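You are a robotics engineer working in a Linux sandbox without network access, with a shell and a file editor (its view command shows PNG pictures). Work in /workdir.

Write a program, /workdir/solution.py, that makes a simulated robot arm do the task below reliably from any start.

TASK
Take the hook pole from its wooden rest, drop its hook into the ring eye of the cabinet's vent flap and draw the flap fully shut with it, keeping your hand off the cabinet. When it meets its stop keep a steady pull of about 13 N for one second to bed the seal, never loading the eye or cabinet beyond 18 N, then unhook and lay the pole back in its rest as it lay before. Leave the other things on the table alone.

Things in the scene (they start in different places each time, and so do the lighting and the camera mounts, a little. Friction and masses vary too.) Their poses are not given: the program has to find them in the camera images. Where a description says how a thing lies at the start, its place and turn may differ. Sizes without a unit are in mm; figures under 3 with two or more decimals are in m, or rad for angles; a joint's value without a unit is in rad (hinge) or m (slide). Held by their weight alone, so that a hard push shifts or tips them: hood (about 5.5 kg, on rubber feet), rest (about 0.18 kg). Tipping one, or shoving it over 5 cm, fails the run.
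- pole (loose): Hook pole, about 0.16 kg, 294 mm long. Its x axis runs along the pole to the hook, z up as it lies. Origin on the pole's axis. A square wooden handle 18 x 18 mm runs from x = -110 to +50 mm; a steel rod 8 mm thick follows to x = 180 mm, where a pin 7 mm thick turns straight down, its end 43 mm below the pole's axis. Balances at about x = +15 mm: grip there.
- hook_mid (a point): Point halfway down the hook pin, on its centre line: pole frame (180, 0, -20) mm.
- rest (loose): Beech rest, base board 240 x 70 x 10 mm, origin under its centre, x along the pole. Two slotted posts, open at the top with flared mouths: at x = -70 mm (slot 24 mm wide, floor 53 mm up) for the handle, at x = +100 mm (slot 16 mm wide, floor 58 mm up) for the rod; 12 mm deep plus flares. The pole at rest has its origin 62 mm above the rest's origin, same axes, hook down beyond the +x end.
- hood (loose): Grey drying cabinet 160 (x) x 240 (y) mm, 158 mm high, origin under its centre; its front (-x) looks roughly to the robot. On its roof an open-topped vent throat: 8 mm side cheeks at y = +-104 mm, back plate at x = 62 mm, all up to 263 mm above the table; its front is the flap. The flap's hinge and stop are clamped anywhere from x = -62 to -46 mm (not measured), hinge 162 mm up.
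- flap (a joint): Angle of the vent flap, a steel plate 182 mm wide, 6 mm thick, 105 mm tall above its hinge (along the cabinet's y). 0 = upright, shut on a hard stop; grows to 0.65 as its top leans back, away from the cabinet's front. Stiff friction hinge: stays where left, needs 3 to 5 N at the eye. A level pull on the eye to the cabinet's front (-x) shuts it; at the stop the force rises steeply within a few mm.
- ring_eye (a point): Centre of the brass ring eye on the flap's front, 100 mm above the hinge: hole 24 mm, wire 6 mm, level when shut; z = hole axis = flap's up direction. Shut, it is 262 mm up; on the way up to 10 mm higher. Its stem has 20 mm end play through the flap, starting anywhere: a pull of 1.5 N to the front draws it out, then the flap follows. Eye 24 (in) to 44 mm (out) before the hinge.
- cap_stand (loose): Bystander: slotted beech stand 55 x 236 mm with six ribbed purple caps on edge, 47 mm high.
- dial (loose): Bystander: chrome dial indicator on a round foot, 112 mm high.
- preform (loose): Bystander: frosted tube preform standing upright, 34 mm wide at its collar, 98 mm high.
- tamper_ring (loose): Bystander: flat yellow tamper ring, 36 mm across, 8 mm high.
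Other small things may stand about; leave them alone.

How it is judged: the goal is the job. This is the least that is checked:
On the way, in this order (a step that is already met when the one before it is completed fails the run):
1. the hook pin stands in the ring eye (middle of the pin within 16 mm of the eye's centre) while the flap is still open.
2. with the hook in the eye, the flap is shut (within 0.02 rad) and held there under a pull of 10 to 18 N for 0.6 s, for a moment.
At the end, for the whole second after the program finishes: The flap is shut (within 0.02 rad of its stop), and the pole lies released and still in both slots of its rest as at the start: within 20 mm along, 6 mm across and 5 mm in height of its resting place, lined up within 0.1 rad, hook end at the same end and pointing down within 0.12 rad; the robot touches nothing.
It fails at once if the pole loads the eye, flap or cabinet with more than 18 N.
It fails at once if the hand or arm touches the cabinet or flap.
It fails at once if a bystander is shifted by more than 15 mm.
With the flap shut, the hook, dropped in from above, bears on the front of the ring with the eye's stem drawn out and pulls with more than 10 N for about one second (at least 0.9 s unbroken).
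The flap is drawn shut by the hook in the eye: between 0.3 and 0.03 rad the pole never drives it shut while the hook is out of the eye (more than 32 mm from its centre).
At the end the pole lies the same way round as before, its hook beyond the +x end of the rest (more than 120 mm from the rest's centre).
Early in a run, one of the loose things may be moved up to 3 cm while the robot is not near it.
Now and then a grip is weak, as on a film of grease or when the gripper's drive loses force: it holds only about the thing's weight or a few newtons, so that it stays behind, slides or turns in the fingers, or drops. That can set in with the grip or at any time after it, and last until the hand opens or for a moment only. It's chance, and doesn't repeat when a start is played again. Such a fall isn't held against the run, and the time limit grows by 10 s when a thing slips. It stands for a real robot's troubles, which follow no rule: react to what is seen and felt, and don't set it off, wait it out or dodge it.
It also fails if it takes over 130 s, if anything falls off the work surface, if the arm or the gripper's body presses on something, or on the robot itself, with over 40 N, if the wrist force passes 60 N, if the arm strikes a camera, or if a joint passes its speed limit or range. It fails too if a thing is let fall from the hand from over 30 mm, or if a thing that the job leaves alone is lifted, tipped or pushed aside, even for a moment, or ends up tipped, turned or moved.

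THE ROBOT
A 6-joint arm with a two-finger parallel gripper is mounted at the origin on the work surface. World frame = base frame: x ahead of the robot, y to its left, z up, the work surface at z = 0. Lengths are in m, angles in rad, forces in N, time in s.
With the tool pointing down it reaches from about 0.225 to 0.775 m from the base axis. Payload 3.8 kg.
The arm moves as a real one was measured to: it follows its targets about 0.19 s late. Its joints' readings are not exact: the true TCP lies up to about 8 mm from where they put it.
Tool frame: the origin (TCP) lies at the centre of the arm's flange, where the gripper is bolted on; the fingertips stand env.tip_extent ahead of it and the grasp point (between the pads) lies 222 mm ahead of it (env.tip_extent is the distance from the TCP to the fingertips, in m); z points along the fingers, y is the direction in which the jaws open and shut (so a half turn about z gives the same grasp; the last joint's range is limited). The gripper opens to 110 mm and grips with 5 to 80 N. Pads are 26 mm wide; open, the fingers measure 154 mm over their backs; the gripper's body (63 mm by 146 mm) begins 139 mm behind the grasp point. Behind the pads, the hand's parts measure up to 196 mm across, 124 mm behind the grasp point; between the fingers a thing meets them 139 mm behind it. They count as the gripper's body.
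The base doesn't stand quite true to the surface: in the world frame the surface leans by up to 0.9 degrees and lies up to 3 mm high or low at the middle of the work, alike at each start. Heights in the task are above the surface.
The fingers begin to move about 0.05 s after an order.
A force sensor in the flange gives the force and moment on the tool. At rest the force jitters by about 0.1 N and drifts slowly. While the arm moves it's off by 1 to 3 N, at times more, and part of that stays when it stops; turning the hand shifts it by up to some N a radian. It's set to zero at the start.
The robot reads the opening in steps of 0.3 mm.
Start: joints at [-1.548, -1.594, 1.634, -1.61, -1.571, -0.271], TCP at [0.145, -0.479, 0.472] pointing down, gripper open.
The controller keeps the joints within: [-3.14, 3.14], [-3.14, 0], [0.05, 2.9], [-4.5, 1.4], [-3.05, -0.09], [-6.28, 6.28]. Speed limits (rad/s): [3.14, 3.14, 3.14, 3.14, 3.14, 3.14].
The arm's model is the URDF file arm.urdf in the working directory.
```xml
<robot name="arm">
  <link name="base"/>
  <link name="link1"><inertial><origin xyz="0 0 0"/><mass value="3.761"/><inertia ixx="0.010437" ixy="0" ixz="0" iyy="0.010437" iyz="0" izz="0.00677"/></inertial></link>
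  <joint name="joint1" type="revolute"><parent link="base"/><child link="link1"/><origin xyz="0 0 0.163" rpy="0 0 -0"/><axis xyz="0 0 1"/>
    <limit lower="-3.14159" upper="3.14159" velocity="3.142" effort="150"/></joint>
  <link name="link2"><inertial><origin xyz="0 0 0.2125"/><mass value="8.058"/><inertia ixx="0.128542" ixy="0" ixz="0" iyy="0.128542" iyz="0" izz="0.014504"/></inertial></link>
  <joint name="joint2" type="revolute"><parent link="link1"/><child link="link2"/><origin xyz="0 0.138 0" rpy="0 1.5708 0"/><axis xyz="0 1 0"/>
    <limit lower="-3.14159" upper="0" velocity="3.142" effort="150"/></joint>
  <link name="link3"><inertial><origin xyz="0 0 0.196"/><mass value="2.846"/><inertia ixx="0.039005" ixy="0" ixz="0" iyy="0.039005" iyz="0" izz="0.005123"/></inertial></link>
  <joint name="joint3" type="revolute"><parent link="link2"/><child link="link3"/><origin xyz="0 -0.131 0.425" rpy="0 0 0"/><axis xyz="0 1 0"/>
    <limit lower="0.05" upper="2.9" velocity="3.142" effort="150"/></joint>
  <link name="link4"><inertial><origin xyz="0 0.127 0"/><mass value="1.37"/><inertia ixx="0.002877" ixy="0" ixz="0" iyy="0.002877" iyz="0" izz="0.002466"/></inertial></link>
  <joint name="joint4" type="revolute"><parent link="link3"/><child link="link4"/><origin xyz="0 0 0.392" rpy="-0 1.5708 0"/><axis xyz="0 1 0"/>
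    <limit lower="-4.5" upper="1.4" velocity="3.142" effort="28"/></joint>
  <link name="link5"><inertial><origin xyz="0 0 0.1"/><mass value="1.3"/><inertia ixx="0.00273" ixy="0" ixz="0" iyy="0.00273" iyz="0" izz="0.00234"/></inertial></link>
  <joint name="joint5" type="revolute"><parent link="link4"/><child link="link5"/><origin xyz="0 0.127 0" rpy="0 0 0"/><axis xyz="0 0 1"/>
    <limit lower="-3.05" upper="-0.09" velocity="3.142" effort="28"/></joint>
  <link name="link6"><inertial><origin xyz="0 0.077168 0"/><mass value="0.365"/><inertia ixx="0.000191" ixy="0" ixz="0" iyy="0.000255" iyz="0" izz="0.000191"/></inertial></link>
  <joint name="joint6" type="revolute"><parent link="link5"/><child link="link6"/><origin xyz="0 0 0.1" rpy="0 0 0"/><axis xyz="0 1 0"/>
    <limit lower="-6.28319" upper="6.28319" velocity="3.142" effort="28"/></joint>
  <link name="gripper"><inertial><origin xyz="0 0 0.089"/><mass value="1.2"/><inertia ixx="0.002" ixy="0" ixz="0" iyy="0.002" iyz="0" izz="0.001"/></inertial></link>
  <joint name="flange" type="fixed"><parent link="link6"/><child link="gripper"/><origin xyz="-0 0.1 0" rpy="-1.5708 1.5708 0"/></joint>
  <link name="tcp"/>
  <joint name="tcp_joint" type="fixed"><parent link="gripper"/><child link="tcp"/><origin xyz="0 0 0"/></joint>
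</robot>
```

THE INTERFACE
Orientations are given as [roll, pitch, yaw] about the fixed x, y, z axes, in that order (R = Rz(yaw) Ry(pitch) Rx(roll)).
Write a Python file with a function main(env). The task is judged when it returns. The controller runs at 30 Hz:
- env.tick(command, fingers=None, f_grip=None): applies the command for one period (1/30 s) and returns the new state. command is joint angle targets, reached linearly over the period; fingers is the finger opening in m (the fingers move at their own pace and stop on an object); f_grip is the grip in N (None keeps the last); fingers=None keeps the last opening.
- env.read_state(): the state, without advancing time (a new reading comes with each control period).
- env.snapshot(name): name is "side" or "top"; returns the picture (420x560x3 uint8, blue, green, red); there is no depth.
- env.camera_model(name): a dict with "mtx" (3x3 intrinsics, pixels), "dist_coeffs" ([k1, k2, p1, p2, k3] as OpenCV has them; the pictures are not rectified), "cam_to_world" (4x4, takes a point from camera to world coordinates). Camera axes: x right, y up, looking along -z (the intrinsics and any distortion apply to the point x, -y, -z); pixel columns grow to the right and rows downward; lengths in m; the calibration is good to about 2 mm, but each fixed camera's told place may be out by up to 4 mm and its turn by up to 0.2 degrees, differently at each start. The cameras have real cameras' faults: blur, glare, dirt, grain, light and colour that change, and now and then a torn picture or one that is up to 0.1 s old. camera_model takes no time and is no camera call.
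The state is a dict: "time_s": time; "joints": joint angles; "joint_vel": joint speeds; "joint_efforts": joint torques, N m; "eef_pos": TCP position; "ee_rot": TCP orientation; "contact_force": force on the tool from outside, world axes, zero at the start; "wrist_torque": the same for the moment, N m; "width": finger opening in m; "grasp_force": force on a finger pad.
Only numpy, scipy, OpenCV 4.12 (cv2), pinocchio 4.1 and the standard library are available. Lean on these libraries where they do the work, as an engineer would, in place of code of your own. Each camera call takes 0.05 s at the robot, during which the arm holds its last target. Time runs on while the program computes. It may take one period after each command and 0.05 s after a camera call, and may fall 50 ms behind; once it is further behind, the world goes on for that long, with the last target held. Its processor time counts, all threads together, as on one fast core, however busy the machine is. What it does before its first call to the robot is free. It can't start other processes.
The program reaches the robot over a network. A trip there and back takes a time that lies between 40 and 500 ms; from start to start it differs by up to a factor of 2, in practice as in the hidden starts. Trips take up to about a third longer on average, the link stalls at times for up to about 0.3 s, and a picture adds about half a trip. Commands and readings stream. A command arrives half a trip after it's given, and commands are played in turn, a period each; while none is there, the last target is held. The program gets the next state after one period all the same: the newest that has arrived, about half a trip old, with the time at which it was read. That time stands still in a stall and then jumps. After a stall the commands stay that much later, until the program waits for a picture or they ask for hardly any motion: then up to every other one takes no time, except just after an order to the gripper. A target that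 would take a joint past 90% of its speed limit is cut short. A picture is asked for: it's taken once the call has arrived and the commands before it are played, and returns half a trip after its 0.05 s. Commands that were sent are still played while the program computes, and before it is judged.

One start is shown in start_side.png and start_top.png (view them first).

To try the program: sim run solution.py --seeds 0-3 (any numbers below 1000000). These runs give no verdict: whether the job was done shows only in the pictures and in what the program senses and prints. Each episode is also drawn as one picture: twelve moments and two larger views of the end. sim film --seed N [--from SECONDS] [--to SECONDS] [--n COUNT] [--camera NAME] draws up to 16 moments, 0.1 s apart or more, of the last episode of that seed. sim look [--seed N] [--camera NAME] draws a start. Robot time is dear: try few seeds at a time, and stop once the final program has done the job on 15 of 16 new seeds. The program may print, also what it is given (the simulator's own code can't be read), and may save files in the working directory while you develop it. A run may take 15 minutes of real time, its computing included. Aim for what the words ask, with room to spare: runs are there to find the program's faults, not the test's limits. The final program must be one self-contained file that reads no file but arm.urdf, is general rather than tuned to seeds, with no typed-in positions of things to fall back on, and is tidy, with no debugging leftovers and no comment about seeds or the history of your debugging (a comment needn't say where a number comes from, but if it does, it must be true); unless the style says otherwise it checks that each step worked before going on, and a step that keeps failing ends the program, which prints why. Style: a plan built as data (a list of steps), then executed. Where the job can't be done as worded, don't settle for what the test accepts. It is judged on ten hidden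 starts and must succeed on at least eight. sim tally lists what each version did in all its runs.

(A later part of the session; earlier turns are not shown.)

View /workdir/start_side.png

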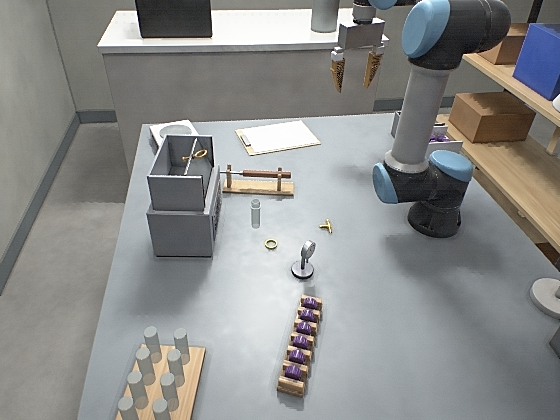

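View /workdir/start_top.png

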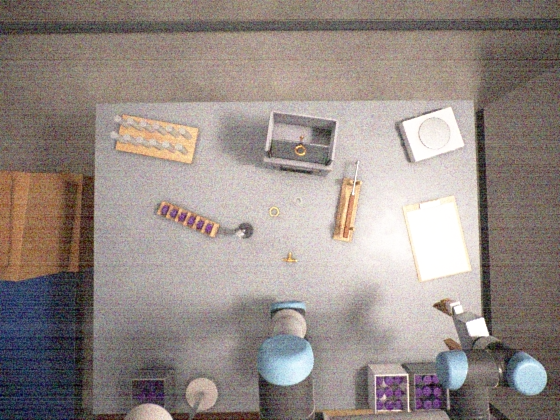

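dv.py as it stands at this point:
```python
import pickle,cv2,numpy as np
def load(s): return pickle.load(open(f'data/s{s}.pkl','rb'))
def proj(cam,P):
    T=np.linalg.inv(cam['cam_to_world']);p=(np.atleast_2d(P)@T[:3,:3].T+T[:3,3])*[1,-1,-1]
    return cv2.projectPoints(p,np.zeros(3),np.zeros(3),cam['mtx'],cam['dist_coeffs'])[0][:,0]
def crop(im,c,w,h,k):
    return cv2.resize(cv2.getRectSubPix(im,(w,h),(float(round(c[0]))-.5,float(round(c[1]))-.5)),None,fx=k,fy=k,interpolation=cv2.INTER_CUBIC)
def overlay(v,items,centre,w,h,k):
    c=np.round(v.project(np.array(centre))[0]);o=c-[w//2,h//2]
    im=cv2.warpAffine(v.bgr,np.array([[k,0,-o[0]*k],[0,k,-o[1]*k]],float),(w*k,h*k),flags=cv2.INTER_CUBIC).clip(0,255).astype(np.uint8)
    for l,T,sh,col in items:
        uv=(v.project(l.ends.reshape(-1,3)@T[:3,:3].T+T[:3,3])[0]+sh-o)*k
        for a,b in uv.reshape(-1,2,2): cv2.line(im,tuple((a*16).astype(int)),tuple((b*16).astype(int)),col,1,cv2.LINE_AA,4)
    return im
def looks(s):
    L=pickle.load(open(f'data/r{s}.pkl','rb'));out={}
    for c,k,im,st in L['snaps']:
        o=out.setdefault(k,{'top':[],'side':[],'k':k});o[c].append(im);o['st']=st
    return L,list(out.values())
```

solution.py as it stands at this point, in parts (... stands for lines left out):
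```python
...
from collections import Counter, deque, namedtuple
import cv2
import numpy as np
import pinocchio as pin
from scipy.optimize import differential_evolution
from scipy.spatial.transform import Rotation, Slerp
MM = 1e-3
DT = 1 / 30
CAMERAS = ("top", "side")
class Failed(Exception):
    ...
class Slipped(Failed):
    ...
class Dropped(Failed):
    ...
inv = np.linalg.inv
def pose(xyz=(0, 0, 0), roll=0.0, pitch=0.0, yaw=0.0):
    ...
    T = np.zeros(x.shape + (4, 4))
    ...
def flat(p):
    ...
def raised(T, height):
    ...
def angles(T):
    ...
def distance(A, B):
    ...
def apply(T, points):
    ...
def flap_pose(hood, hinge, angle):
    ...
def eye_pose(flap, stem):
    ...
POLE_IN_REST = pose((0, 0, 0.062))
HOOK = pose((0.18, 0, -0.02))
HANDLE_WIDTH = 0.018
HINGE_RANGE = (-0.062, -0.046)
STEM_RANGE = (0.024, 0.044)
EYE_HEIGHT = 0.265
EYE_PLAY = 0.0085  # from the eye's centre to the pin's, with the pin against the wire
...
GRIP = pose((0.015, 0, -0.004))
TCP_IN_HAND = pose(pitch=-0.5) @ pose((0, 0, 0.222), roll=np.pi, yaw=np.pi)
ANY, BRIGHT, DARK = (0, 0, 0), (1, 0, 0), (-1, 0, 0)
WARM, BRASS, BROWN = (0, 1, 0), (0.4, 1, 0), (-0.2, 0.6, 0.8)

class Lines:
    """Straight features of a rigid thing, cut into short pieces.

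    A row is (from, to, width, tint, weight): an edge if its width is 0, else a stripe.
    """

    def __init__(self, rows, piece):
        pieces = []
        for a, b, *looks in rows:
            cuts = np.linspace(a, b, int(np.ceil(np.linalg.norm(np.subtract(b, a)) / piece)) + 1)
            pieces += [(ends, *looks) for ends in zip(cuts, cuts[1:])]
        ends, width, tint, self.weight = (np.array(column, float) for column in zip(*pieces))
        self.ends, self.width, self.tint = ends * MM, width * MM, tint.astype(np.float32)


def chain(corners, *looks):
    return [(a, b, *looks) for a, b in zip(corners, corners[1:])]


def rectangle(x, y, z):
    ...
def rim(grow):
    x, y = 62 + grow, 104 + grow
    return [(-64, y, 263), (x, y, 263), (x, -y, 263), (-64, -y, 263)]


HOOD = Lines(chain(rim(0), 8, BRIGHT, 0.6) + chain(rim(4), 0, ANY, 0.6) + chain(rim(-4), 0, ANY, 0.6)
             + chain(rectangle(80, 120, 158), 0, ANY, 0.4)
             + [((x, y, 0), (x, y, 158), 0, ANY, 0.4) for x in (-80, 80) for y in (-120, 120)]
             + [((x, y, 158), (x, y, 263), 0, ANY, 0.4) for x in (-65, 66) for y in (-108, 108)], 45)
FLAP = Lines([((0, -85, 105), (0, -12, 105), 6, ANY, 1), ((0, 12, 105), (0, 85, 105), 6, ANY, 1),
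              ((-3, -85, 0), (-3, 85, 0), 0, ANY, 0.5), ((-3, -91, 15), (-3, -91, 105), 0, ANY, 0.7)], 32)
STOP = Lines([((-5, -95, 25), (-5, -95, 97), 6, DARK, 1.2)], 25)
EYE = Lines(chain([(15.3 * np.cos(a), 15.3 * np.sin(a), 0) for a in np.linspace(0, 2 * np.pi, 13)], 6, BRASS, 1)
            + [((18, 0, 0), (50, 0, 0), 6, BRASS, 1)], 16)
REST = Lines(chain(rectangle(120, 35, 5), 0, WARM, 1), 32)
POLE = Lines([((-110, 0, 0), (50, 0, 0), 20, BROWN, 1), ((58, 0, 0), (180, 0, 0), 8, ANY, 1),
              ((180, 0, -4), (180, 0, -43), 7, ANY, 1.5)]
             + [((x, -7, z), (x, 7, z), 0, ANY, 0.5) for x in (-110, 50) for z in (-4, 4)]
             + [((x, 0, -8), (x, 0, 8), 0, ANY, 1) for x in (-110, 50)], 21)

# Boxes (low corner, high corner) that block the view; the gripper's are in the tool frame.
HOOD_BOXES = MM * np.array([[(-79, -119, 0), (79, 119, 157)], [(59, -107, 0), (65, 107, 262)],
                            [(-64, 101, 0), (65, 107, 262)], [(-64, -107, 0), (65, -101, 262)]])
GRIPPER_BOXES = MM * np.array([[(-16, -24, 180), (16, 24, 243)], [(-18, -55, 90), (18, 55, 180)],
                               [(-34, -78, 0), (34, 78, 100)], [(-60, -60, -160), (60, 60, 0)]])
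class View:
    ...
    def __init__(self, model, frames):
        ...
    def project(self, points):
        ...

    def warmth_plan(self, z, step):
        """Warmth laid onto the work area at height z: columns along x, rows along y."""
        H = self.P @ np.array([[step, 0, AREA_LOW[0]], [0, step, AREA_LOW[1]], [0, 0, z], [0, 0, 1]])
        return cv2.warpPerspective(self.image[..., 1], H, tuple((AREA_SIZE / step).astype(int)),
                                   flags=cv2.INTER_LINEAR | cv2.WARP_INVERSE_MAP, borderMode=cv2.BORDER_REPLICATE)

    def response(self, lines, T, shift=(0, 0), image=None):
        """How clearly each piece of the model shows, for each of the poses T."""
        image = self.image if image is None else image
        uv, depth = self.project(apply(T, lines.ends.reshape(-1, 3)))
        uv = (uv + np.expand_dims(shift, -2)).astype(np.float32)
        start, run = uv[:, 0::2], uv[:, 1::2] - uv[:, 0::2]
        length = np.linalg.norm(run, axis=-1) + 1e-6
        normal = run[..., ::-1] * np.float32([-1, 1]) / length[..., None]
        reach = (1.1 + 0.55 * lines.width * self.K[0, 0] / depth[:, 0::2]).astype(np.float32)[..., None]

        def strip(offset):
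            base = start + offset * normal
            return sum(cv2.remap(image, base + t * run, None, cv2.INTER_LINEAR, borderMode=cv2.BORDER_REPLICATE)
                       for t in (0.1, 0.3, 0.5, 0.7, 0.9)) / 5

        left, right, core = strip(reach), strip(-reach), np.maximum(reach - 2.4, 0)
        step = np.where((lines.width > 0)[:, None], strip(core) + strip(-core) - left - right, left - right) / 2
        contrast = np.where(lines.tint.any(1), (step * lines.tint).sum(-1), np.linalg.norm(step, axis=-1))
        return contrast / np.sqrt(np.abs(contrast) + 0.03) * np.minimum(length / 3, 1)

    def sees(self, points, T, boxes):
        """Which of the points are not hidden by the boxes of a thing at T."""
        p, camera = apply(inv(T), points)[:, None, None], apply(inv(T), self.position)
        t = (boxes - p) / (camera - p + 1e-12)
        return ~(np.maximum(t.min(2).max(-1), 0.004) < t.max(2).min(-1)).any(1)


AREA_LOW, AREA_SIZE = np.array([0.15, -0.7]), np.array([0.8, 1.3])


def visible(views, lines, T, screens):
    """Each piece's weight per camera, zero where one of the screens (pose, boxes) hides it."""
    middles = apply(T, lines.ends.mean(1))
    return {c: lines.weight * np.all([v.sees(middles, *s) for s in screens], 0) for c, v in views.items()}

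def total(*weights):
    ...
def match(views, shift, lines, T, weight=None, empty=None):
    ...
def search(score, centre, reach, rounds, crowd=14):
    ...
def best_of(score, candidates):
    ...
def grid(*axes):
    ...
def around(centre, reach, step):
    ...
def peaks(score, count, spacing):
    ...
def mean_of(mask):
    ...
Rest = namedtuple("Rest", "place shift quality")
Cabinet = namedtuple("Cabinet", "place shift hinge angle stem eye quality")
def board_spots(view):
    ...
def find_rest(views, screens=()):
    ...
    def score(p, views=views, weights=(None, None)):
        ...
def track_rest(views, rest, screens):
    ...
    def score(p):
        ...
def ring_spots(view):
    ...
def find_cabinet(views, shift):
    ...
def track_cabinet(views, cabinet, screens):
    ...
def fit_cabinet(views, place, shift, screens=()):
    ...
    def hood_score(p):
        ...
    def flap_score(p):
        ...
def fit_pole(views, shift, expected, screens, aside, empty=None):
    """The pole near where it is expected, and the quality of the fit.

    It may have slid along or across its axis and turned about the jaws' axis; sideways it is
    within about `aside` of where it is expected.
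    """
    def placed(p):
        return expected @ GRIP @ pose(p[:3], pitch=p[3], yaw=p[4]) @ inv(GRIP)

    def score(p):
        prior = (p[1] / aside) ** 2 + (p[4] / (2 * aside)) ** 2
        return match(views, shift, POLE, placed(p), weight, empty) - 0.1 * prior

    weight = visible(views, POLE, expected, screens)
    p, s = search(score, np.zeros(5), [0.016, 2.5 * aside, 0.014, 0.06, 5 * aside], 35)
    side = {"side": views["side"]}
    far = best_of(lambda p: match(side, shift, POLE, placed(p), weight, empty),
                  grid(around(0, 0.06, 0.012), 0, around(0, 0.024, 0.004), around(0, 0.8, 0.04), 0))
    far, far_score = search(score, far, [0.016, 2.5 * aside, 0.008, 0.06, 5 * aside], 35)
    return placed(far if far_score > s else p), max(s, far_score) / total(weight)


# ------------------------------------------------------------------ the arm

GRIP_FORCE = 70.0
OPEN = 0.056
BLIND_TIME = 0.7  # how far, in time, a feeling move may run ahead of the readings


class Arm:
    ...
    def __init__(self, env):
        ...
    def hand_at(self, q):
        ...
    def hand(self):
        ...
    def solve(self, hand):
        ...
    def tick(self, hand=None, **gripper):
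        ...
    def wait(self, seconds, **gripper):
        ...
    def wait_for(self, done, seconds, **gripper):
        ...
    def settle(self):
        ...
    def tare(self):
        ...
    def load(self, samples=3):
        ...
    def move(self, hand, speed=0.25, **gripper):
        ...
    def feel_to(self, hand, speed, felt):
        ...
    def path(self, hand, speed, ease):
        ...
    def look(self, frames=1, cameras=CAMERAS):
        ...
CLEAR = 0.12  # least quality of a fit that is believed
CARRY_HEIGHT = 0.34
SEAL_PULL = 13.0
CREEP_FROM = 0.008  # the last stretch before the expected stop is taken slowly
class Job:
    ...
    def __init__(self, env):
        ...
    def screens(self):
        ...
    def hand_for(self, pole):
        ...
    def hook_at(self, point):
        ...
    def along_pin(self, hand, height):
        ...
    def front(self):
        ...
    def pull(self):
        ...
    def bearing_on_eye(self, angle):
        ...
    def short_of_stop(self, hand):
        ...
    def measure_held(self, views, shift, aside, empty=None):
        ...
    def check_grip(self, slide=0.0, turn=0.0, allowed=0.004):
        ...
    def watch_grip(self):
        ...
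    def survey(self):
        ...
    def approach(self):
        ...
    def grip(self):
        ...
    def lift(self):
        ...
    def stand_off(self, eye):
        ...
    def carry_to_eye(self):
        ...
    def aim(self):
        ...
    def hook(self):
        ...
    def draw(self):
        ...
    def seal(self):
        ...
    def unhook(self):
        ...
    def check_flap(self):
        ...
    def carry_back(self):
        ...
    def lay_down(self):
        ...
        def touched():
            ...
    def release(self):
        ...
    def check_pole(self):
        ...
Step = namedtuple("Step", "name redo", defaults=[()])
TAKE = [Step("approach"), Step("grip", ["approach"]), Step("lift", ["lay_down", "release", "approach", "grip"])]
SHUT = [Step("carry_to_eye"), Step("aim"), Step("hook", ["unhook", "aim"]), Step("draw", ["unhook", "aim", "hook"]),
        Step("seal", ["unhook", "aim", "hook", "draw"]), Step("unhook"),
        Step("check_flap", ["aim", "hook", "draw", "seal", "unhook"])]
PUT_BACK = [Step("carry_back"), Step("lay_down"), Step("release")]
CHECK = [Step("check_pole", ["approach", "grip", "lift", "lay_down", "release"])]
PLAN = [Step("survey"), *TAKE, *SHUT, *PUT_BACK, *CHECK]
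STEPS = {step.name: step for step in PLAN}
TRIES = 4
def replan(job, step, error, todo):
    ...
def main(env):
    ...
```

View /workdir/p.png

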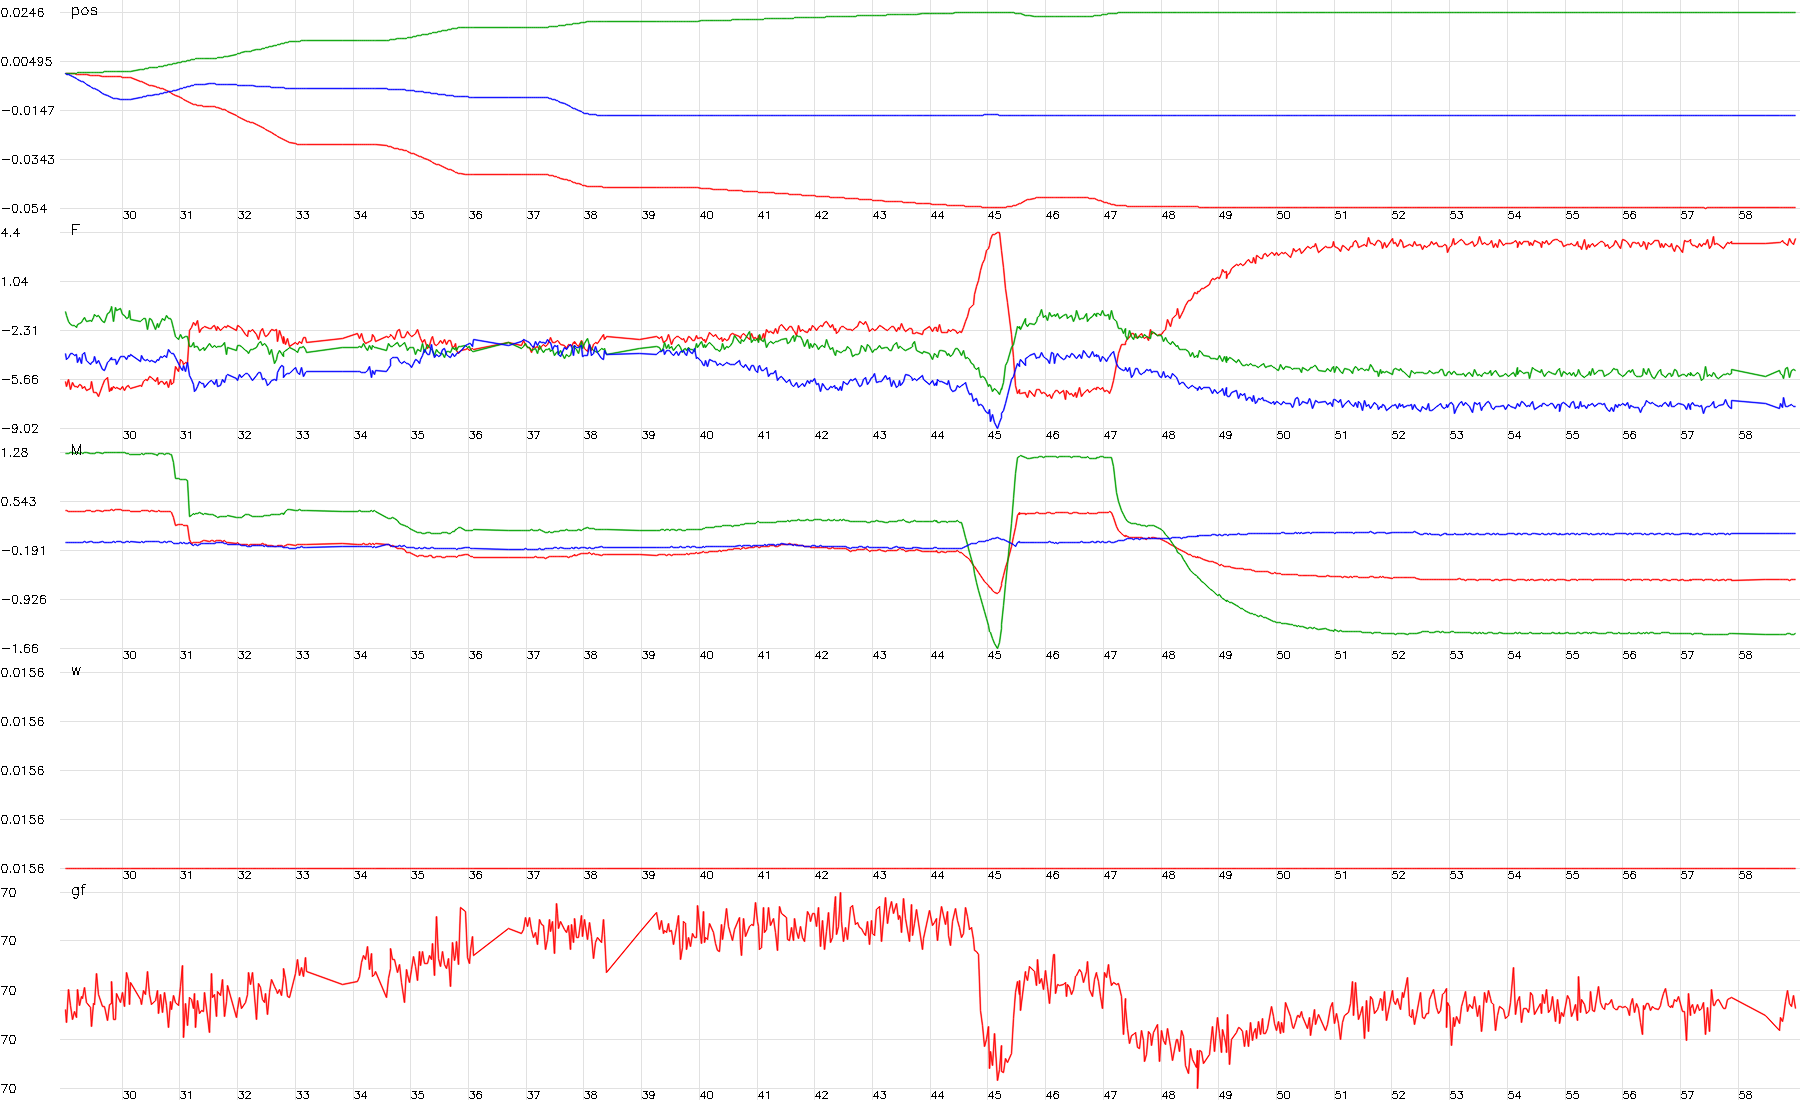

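```bash
cd /workdir; cat > t5.py <<'E'
from dv import *; from solution import *; import sys
rows=[]
for s,ks in ((1,(2,3,8,10,12)),(0,(3,)),(3,(3,)),(11,(3,))):
    L,K=looks(s);N={k:a for k,a in L['notes'] if a[0]=='held'}
    print([(i,len(k['top'])) for i,k in enumerate(K)])
    for k in ks:
        if not K[k]['top']: k+=1
        V={c:View(L['cam'][c],K[k][c]) for c in CAMERAS}
        _,T,sh=N[K[k]['k']+1];sh={'top':0,'side':sh}
        rows.append(np.hstack([overlay(V[c],[(POLE,T,sh[c],(0,255,0))],apply(T,[.1 if c=='top' else .04,0,-.01]),w,75,6) for c,w in zip(CAMERAS,(55,110))]))
cv2.imwrite('z.png',np.vstack([np.hstack(rows[i:i+2]) for i in range(0,8,2)]))
E
python3 t5.py
```

View /workdir/z.png

```text
[(0, 2), (1, 1), (2, 1), (3, 2), (4, 0), (5, 0), (6, 0), (7, 0), (8, 2), (9, 0), (10, 2), (11, 2)]
Traceback (most recent call last):
  File "/workdir/t5.py", line 7, in <module>
    if not K[k]['top']: k+=1
           ~^^^
IndexError: list index out of range
```

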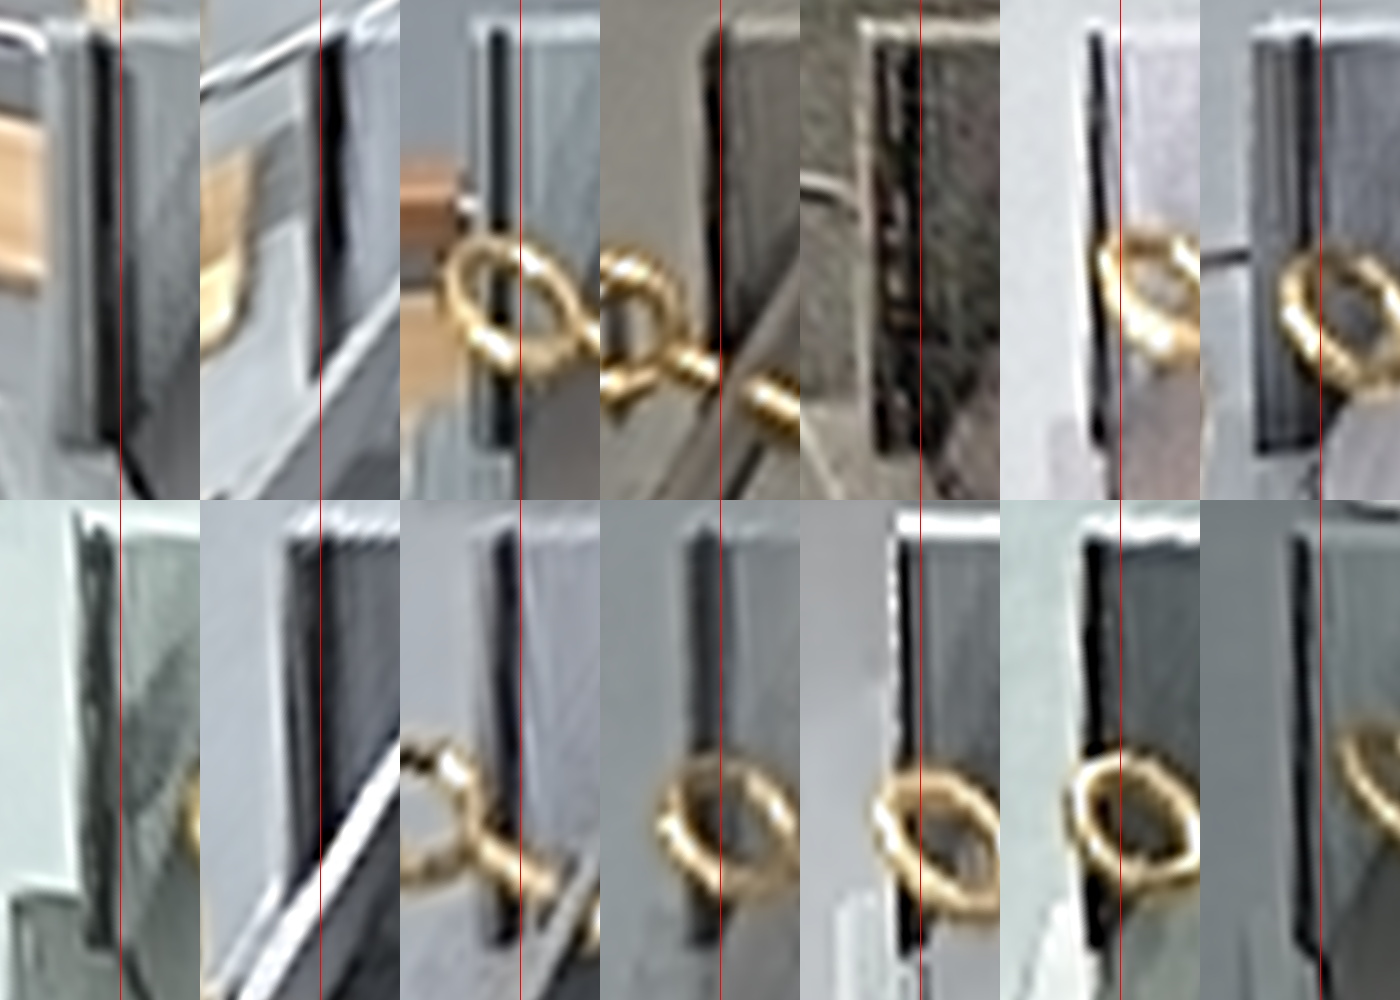

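```bash
cd /workdir; sed -i 's/(2,3,8,10,12)/(2,3,8,10,11)/' t5.py; python3 t5.py
```

View /workdir/z.png

```text
[(0, 2), (1, 1), (2, 1), (3, 2), (4, 0), (5, 0), (6, 0), (7, 0), (8, 2), (9, 0), (10, 2), (11, 2)]
[(0, 2), (1, 1), (2, 1), (3, 2), (4, 0), (5, 0), (6, 0), (7, 0), (8, 2), (9, 0), (10, 2), (11, 0), (12, 2)]
[(0, 2), (1, 1), (2, 1), (3, 2), (4, 0), (5, 0), (6, 0), (7, 0), (8, 2), (9, 1), (10, 1), (11, 1)]
[(0, 2), (1, 1), (2, 1), (3, 2), (4, 0), (5, 0), (6, 0), (7, 0), (8, 2), (9, 0), (10, 2), (11, 0), (12, 2)]
```

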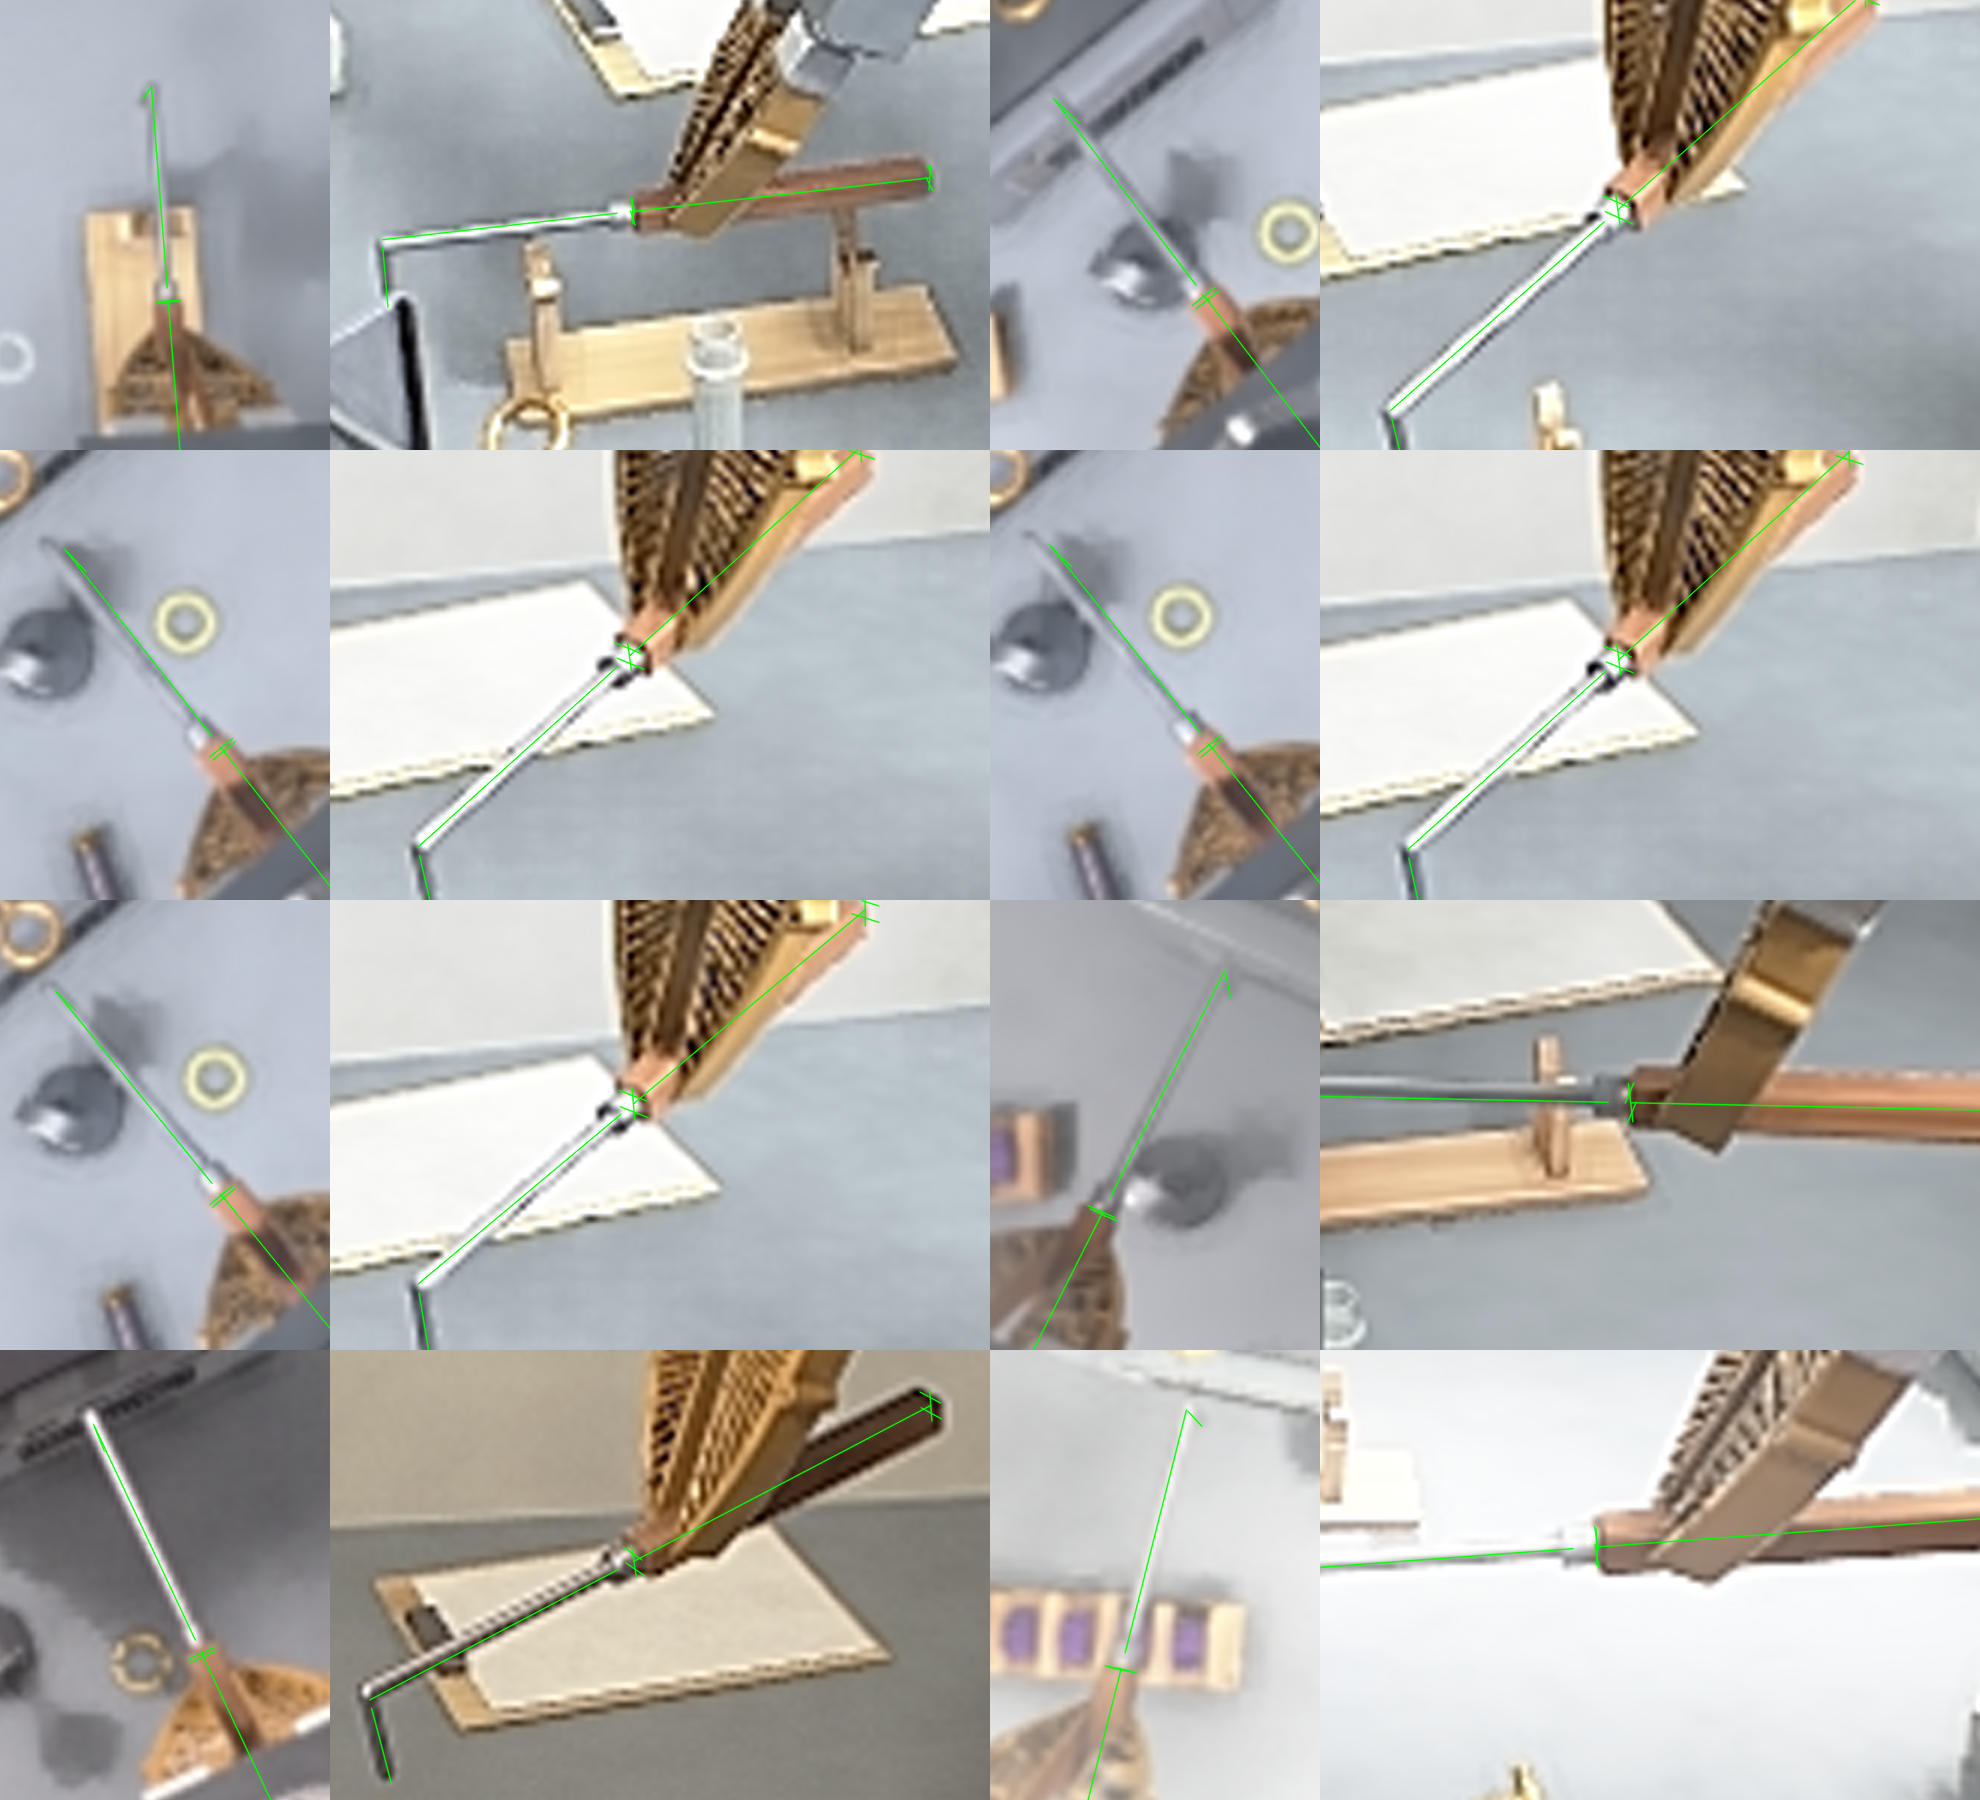

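```bash
cd /workdir; cp solution.py v1.py; python3 - <<'E'
s=open('solution.py').read()
def rep(a,b):
    global s
    assert s.count(a)==1,(s.count(a),a); s=s.replace(a,b)
a=s.index("    def response(self");b=s.index("    def sees(")
s=s[:a]+'''    def response(self, lines, T, shift=(0, 0), image=None):
        """How clearly each piece of the model shows, for each of the poses T."""
        image = self.image if image is None else image
        uv, depth = self.project(apply(T, lines.ends.reshape(-1, 3)))
        uv = (uv + np.expand_dims(shift, -2)).astype(np.float32)
        start, run = uv[:, 0::2], uv[:, 1::2] - uv[:, 0::2]
        length = np.linalg.norm(run, axis=-1) + 1e-6
        normal = run[..., ::-1] * np.float32([-1, 1]) / length[..., None]
        width = lines.seen_width(apply(inv(T[0]), self.position))
        half = (width / 2 * self.K[0, 0] / depth[:, 0::2]).astype(np.float32)[..., None]

        def strip(offset):
            base = start + offset * normal
            return sum(cv2.remap(image, base + t * run, None, cv2.INTER_LINEAR, borderMode=cv2.BORDER_REPLICATE)
                       for t in (0.1, 0.3, 0.5, 0.7, 0.9)) / 5

        def clearness(step):
            contrast = np.where(lines.tint.any(1), (step * lines.tint).sum(-1), np.linalg.norm(step, axis=-1))
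            return contrast / np.sqrt(np.abs(contrast) + 0.03)

        left, right, core = strip(half + 1.2), strip(-half - 1.2), np.maximum(half - 1.0, 0)
        inner_left, inner_right = strip(core), strip(-core)
        edge = clearness((left - right) / 2)
        if lines.solid:  # both outlines count alike, so that a highlight does not draw the fit aside
            stripe = (clearness(inner_left - left) + clearness(inner_right - right) - SIL * np.abs(edge)) / 2
        else:
            stripe = clearness((inner_left + inner_right - left - right) / 2)
        return np.where(lines.width > 0, stripe, edge) * np.minimum(length / 3, 1)

'''+s[b:]
rep('''    def __init__(self, rows, piece):
        pieces = []''','''    def __init__(self, rows, piece, solid=False):
        self.solid = solid
        pieces = []''')
rep('''tint.astype(np.float32)
''','''tint.astype(np.float32)

    def seen_width(self, camera):
        """Width of each piece from this viewpoint: the square handle looks wider across its corners."""
        y, z = np.abs(camera[1:])
        return np.where(np.isclose(self.width, HANDLE_WIDTH), (y + z) / np.hypot(y, z), 1) * self.width
''')
rep("(50, 0, 0), 20, BROWN, 1)","(50, 0, 0), 18, BROWN, 1)")
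rep("for x in (-110, 50)], 21)","for x in (-110, 50)], 21, solid=True)\nSIL=1.0")
a=s.index("    def placed(p)");b=s.index("# ------------------------------------------------------------------ the arm")
s=s[:a]+'''    def placed(p):
        return expected @ GRIP @ pose(p[:3], pitch=p[3], yaw=p[4]) @ inv(GRIP)

    def score(p):
        doubt = 0.1 * ((p[1] / aside) ** 2 + (p[4] / aside) ** 2) + 0.3 * np.log1p((p[3] / 0.02) ** 2)
        return match(views, shift, POLE, placed(p), weight, empty) - doubt

    weight = visible(views, POLE, expected, screens)
    p, s = search(score, np.zeros(5), [0.016, 2.5 * aside, 0.014, 0.05, 2.5 * aside], 40)
    side = {"side": views["side"]}
    far = best_of(lambda p: match(side, shift, POLE, placed(p), weight, empty),
                  grid(around(0, 0.06, 0.012), 0, around(0, 0.024, 0.004), around(0, 0.8, 0.04), 0))
    far, far_score = search(score, far, [0.016, 2.5 * aside, 0.008, 0.05, 2.5 * aside], 40)
    return placed(far if far_score > s else p), max(s, far_score) / total(weight)


'''+s[b:]
open('solution.py','w').write(s)
E
cat > t6.py <<'E'
from dv import *; import sys,importlib
np.set_printoptions(precision=1,suppress=True,linewidth=200)
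def ev(mod,seeds,show=False,**kw):
    m=importlib.import_module(mod)
    for k,v in kw.items(): setattr(m,k,v)
    class Env:
        def read_state(s): return {'joints':np.zeros(6)}
    A=m.Arm(Env());out=[];rows=[]
    for s in seeds:
        L,K=looks(s);N={}
        for k,a in L['notes']:
            if a[0]=='held': N[k]=a
        E={c:m.View(L['cam'][c],K[0][c]) for c in m.CAMERAS};ref=None;H=[]
        for k in K[2:]:
            if k['k']+1 not in N: continue
            hand=A.hand_at(L['ticks'][k['k']][0]);_,T,sh=N[k['k']+1]
            if hand[2,3]<.24: continue
            if ref is None: ref=m.inv(m.GRIP)@m.pose((0,0,-.005));sh0=sh
            V={c:m.View(L['cam'][c],k[c]) for c in m.CAMERAS if k[c]}
            P,q=m.fit_pole(V,sh0,hand@ref,[(hand@m.TCP_IN_HAND,m.GRIPPER_BOXES)],.006 if len(V)>1 else .0002,E)
            h=m.inv(hand)@P
            if not H: ref2=ref=h@m.pose(pitch=-m.angles(h)[1]*0)
            H.append(np.r_[(h@m.HOOK)[:3,3]*1e3-[165,0,-16],m.angles(h)[1:]*1e3,len(V),q*100])
            if show and len(V)>1: rows.append(np.hstack([overlay(V[c],[(m.POLE,P,sh0*(c=='side'),(0,255,0))],m.apply(P,[.12,0,-.01]),w,75,6) for c,w in zip(m.CAMERAS,(55,110))]))
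        H=np.array(H);out.append(H[:,:5].std(0))
        if show: print(s);print(H)
    print(mod,kw,np.mean(out,0).round(2).tolist())
    if show: cv2.imwrite('z.png',np.vstack([np.hstack(rows[i:i+2]) for i in (0,4,6,8)]))
if __name__=='__main__':
    S=(0,1,3,11)
    ev('v1',S)
    for v in (0,.5,1.5): ev('solution',S,SIL=v)
    ev('solution',S,True,SIL=1.)
E
export OMP_NUM_THREADS=1 OPENBLAS_NUM_THREADS=1; python3 t6.py
```

View /workdir/z.png

```text
v1 {} [0.92, 0.29, 1.66, 12.28, 1.39]
solution {'SIL': 0} [0.9, 0.27, 1.08, 5.11, 0.82]
solution {'SIL': 0.5} [0.87, 0.27, 1.11, 5.4, 0.9]
solution {'SIL': 1.5} [0.87, 0.31, 0.92, 4.3, 0.99]
0
[[ -2.1   1.7  -2.   -9.3  -1.3   2.   28.1]
 [  0.1   1.7  -1.3 -12.7  -1.3   1.   38.4]
 [ -1.6   1.7  -0.5 -16.5  -1.3   1.   41.5]
 [ -0.1   1.7  -0.4 -17.3  -1.3   1.   41.1]
 [  1.7   1.7  -1.4  -9.8  -1.3   1.   36.4]
 [ -2.2   2.5  -1.8  -8.6  -1.6   2.   32.6]
 [  1.6   1.7  -0.6 -13.3  -1.3   1.   37.9]
 [ -2.1   2.5  -2.1  -8.9  -0.5   2.   31.7]
 [  1.6   1.7  -0.6 -13.   -1.3   1.   38. ]
 [ -2.2   2.3  -2.2  -6.4  -2.3   2.   31.1]]
1
[[ 1.   3.7 -5.2 -0.5 -5.5  2.  31.9]
 [ 0.5  3.7 -6.9  4.4 -5.5  1.  35.3]
 [ 1.2  3.7 -6.4  2.7 -5.5  1.  36.6]
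 [ 0.3  3.7 -5.4 -0.5 -5.5  1.  35. ]
 [ 1.4  3.7 -7.2  3.6 -5.5  1.  34. ]
 [ 0.3  2.8 -6.5  1.4 -6.7  2.  26.3]
 [ 2.7  3.7 -3.8 -4.3 -5.5  1.  34.3]
 [ 1.4  4.  -6.7 -0.9 -5.6  2.  26.4]
 [ 0.4  2.9 -7.6 -0.6 -7.6  2.  24.6]]
3
[[ -5.8  -4.8  -9.   -0.4  -9.2   2.   47.6]
 [ -6.5  -4.8  -7.4  -2.9  -9.2   1.   38.9]
 [ -6.1  -4.8 -10.1   3.7  -9.2   1.   42.6]
 [ -6.1  -4.8  -6.7  -9.9  -9.2   1.   43.4]
 [ -6.   -4.8  -8.   -4.7  -9.2   1.   42.3]
 [ -7.1  -5.  -10.5   8.4 -14.3   2.   39.2]]
11
[[-3.1 -2.3 -8.5  0.2 -1.7  2.  26.4]
 [-1.8 -2.3 -8.8 -1.1 -1.7  1.  37.3]
 [-3.6 -2.3 -8.9 -1.2 -1.7  1.  37. ]
 [-3.2 -2.3 -7.5 -5.4 -1.7  1.  39.4]
 [-2.4 -2.2 -8.4 -2.3 -1.7  1.  39.6]
 [-3.1 -1.6 -8.6 11.1 -0.2  2.  32.9]
 [-2.2 -2.3 -8.2  5.9 -1.7  1.  35.9]
 [-3.3 -1.4 -8.6 12.3 -0.3  2.  31.2]
 [-2.1 -2.3 -8.3  5.4 -1.7  1.  40. ]
 [-3.1 -1.6 -8.3 11.2 -1.4  2.  31.6]]
solution {'SIL': 1.0} [0.84, 0.29, 0.89, 4.48, 0.89]
```

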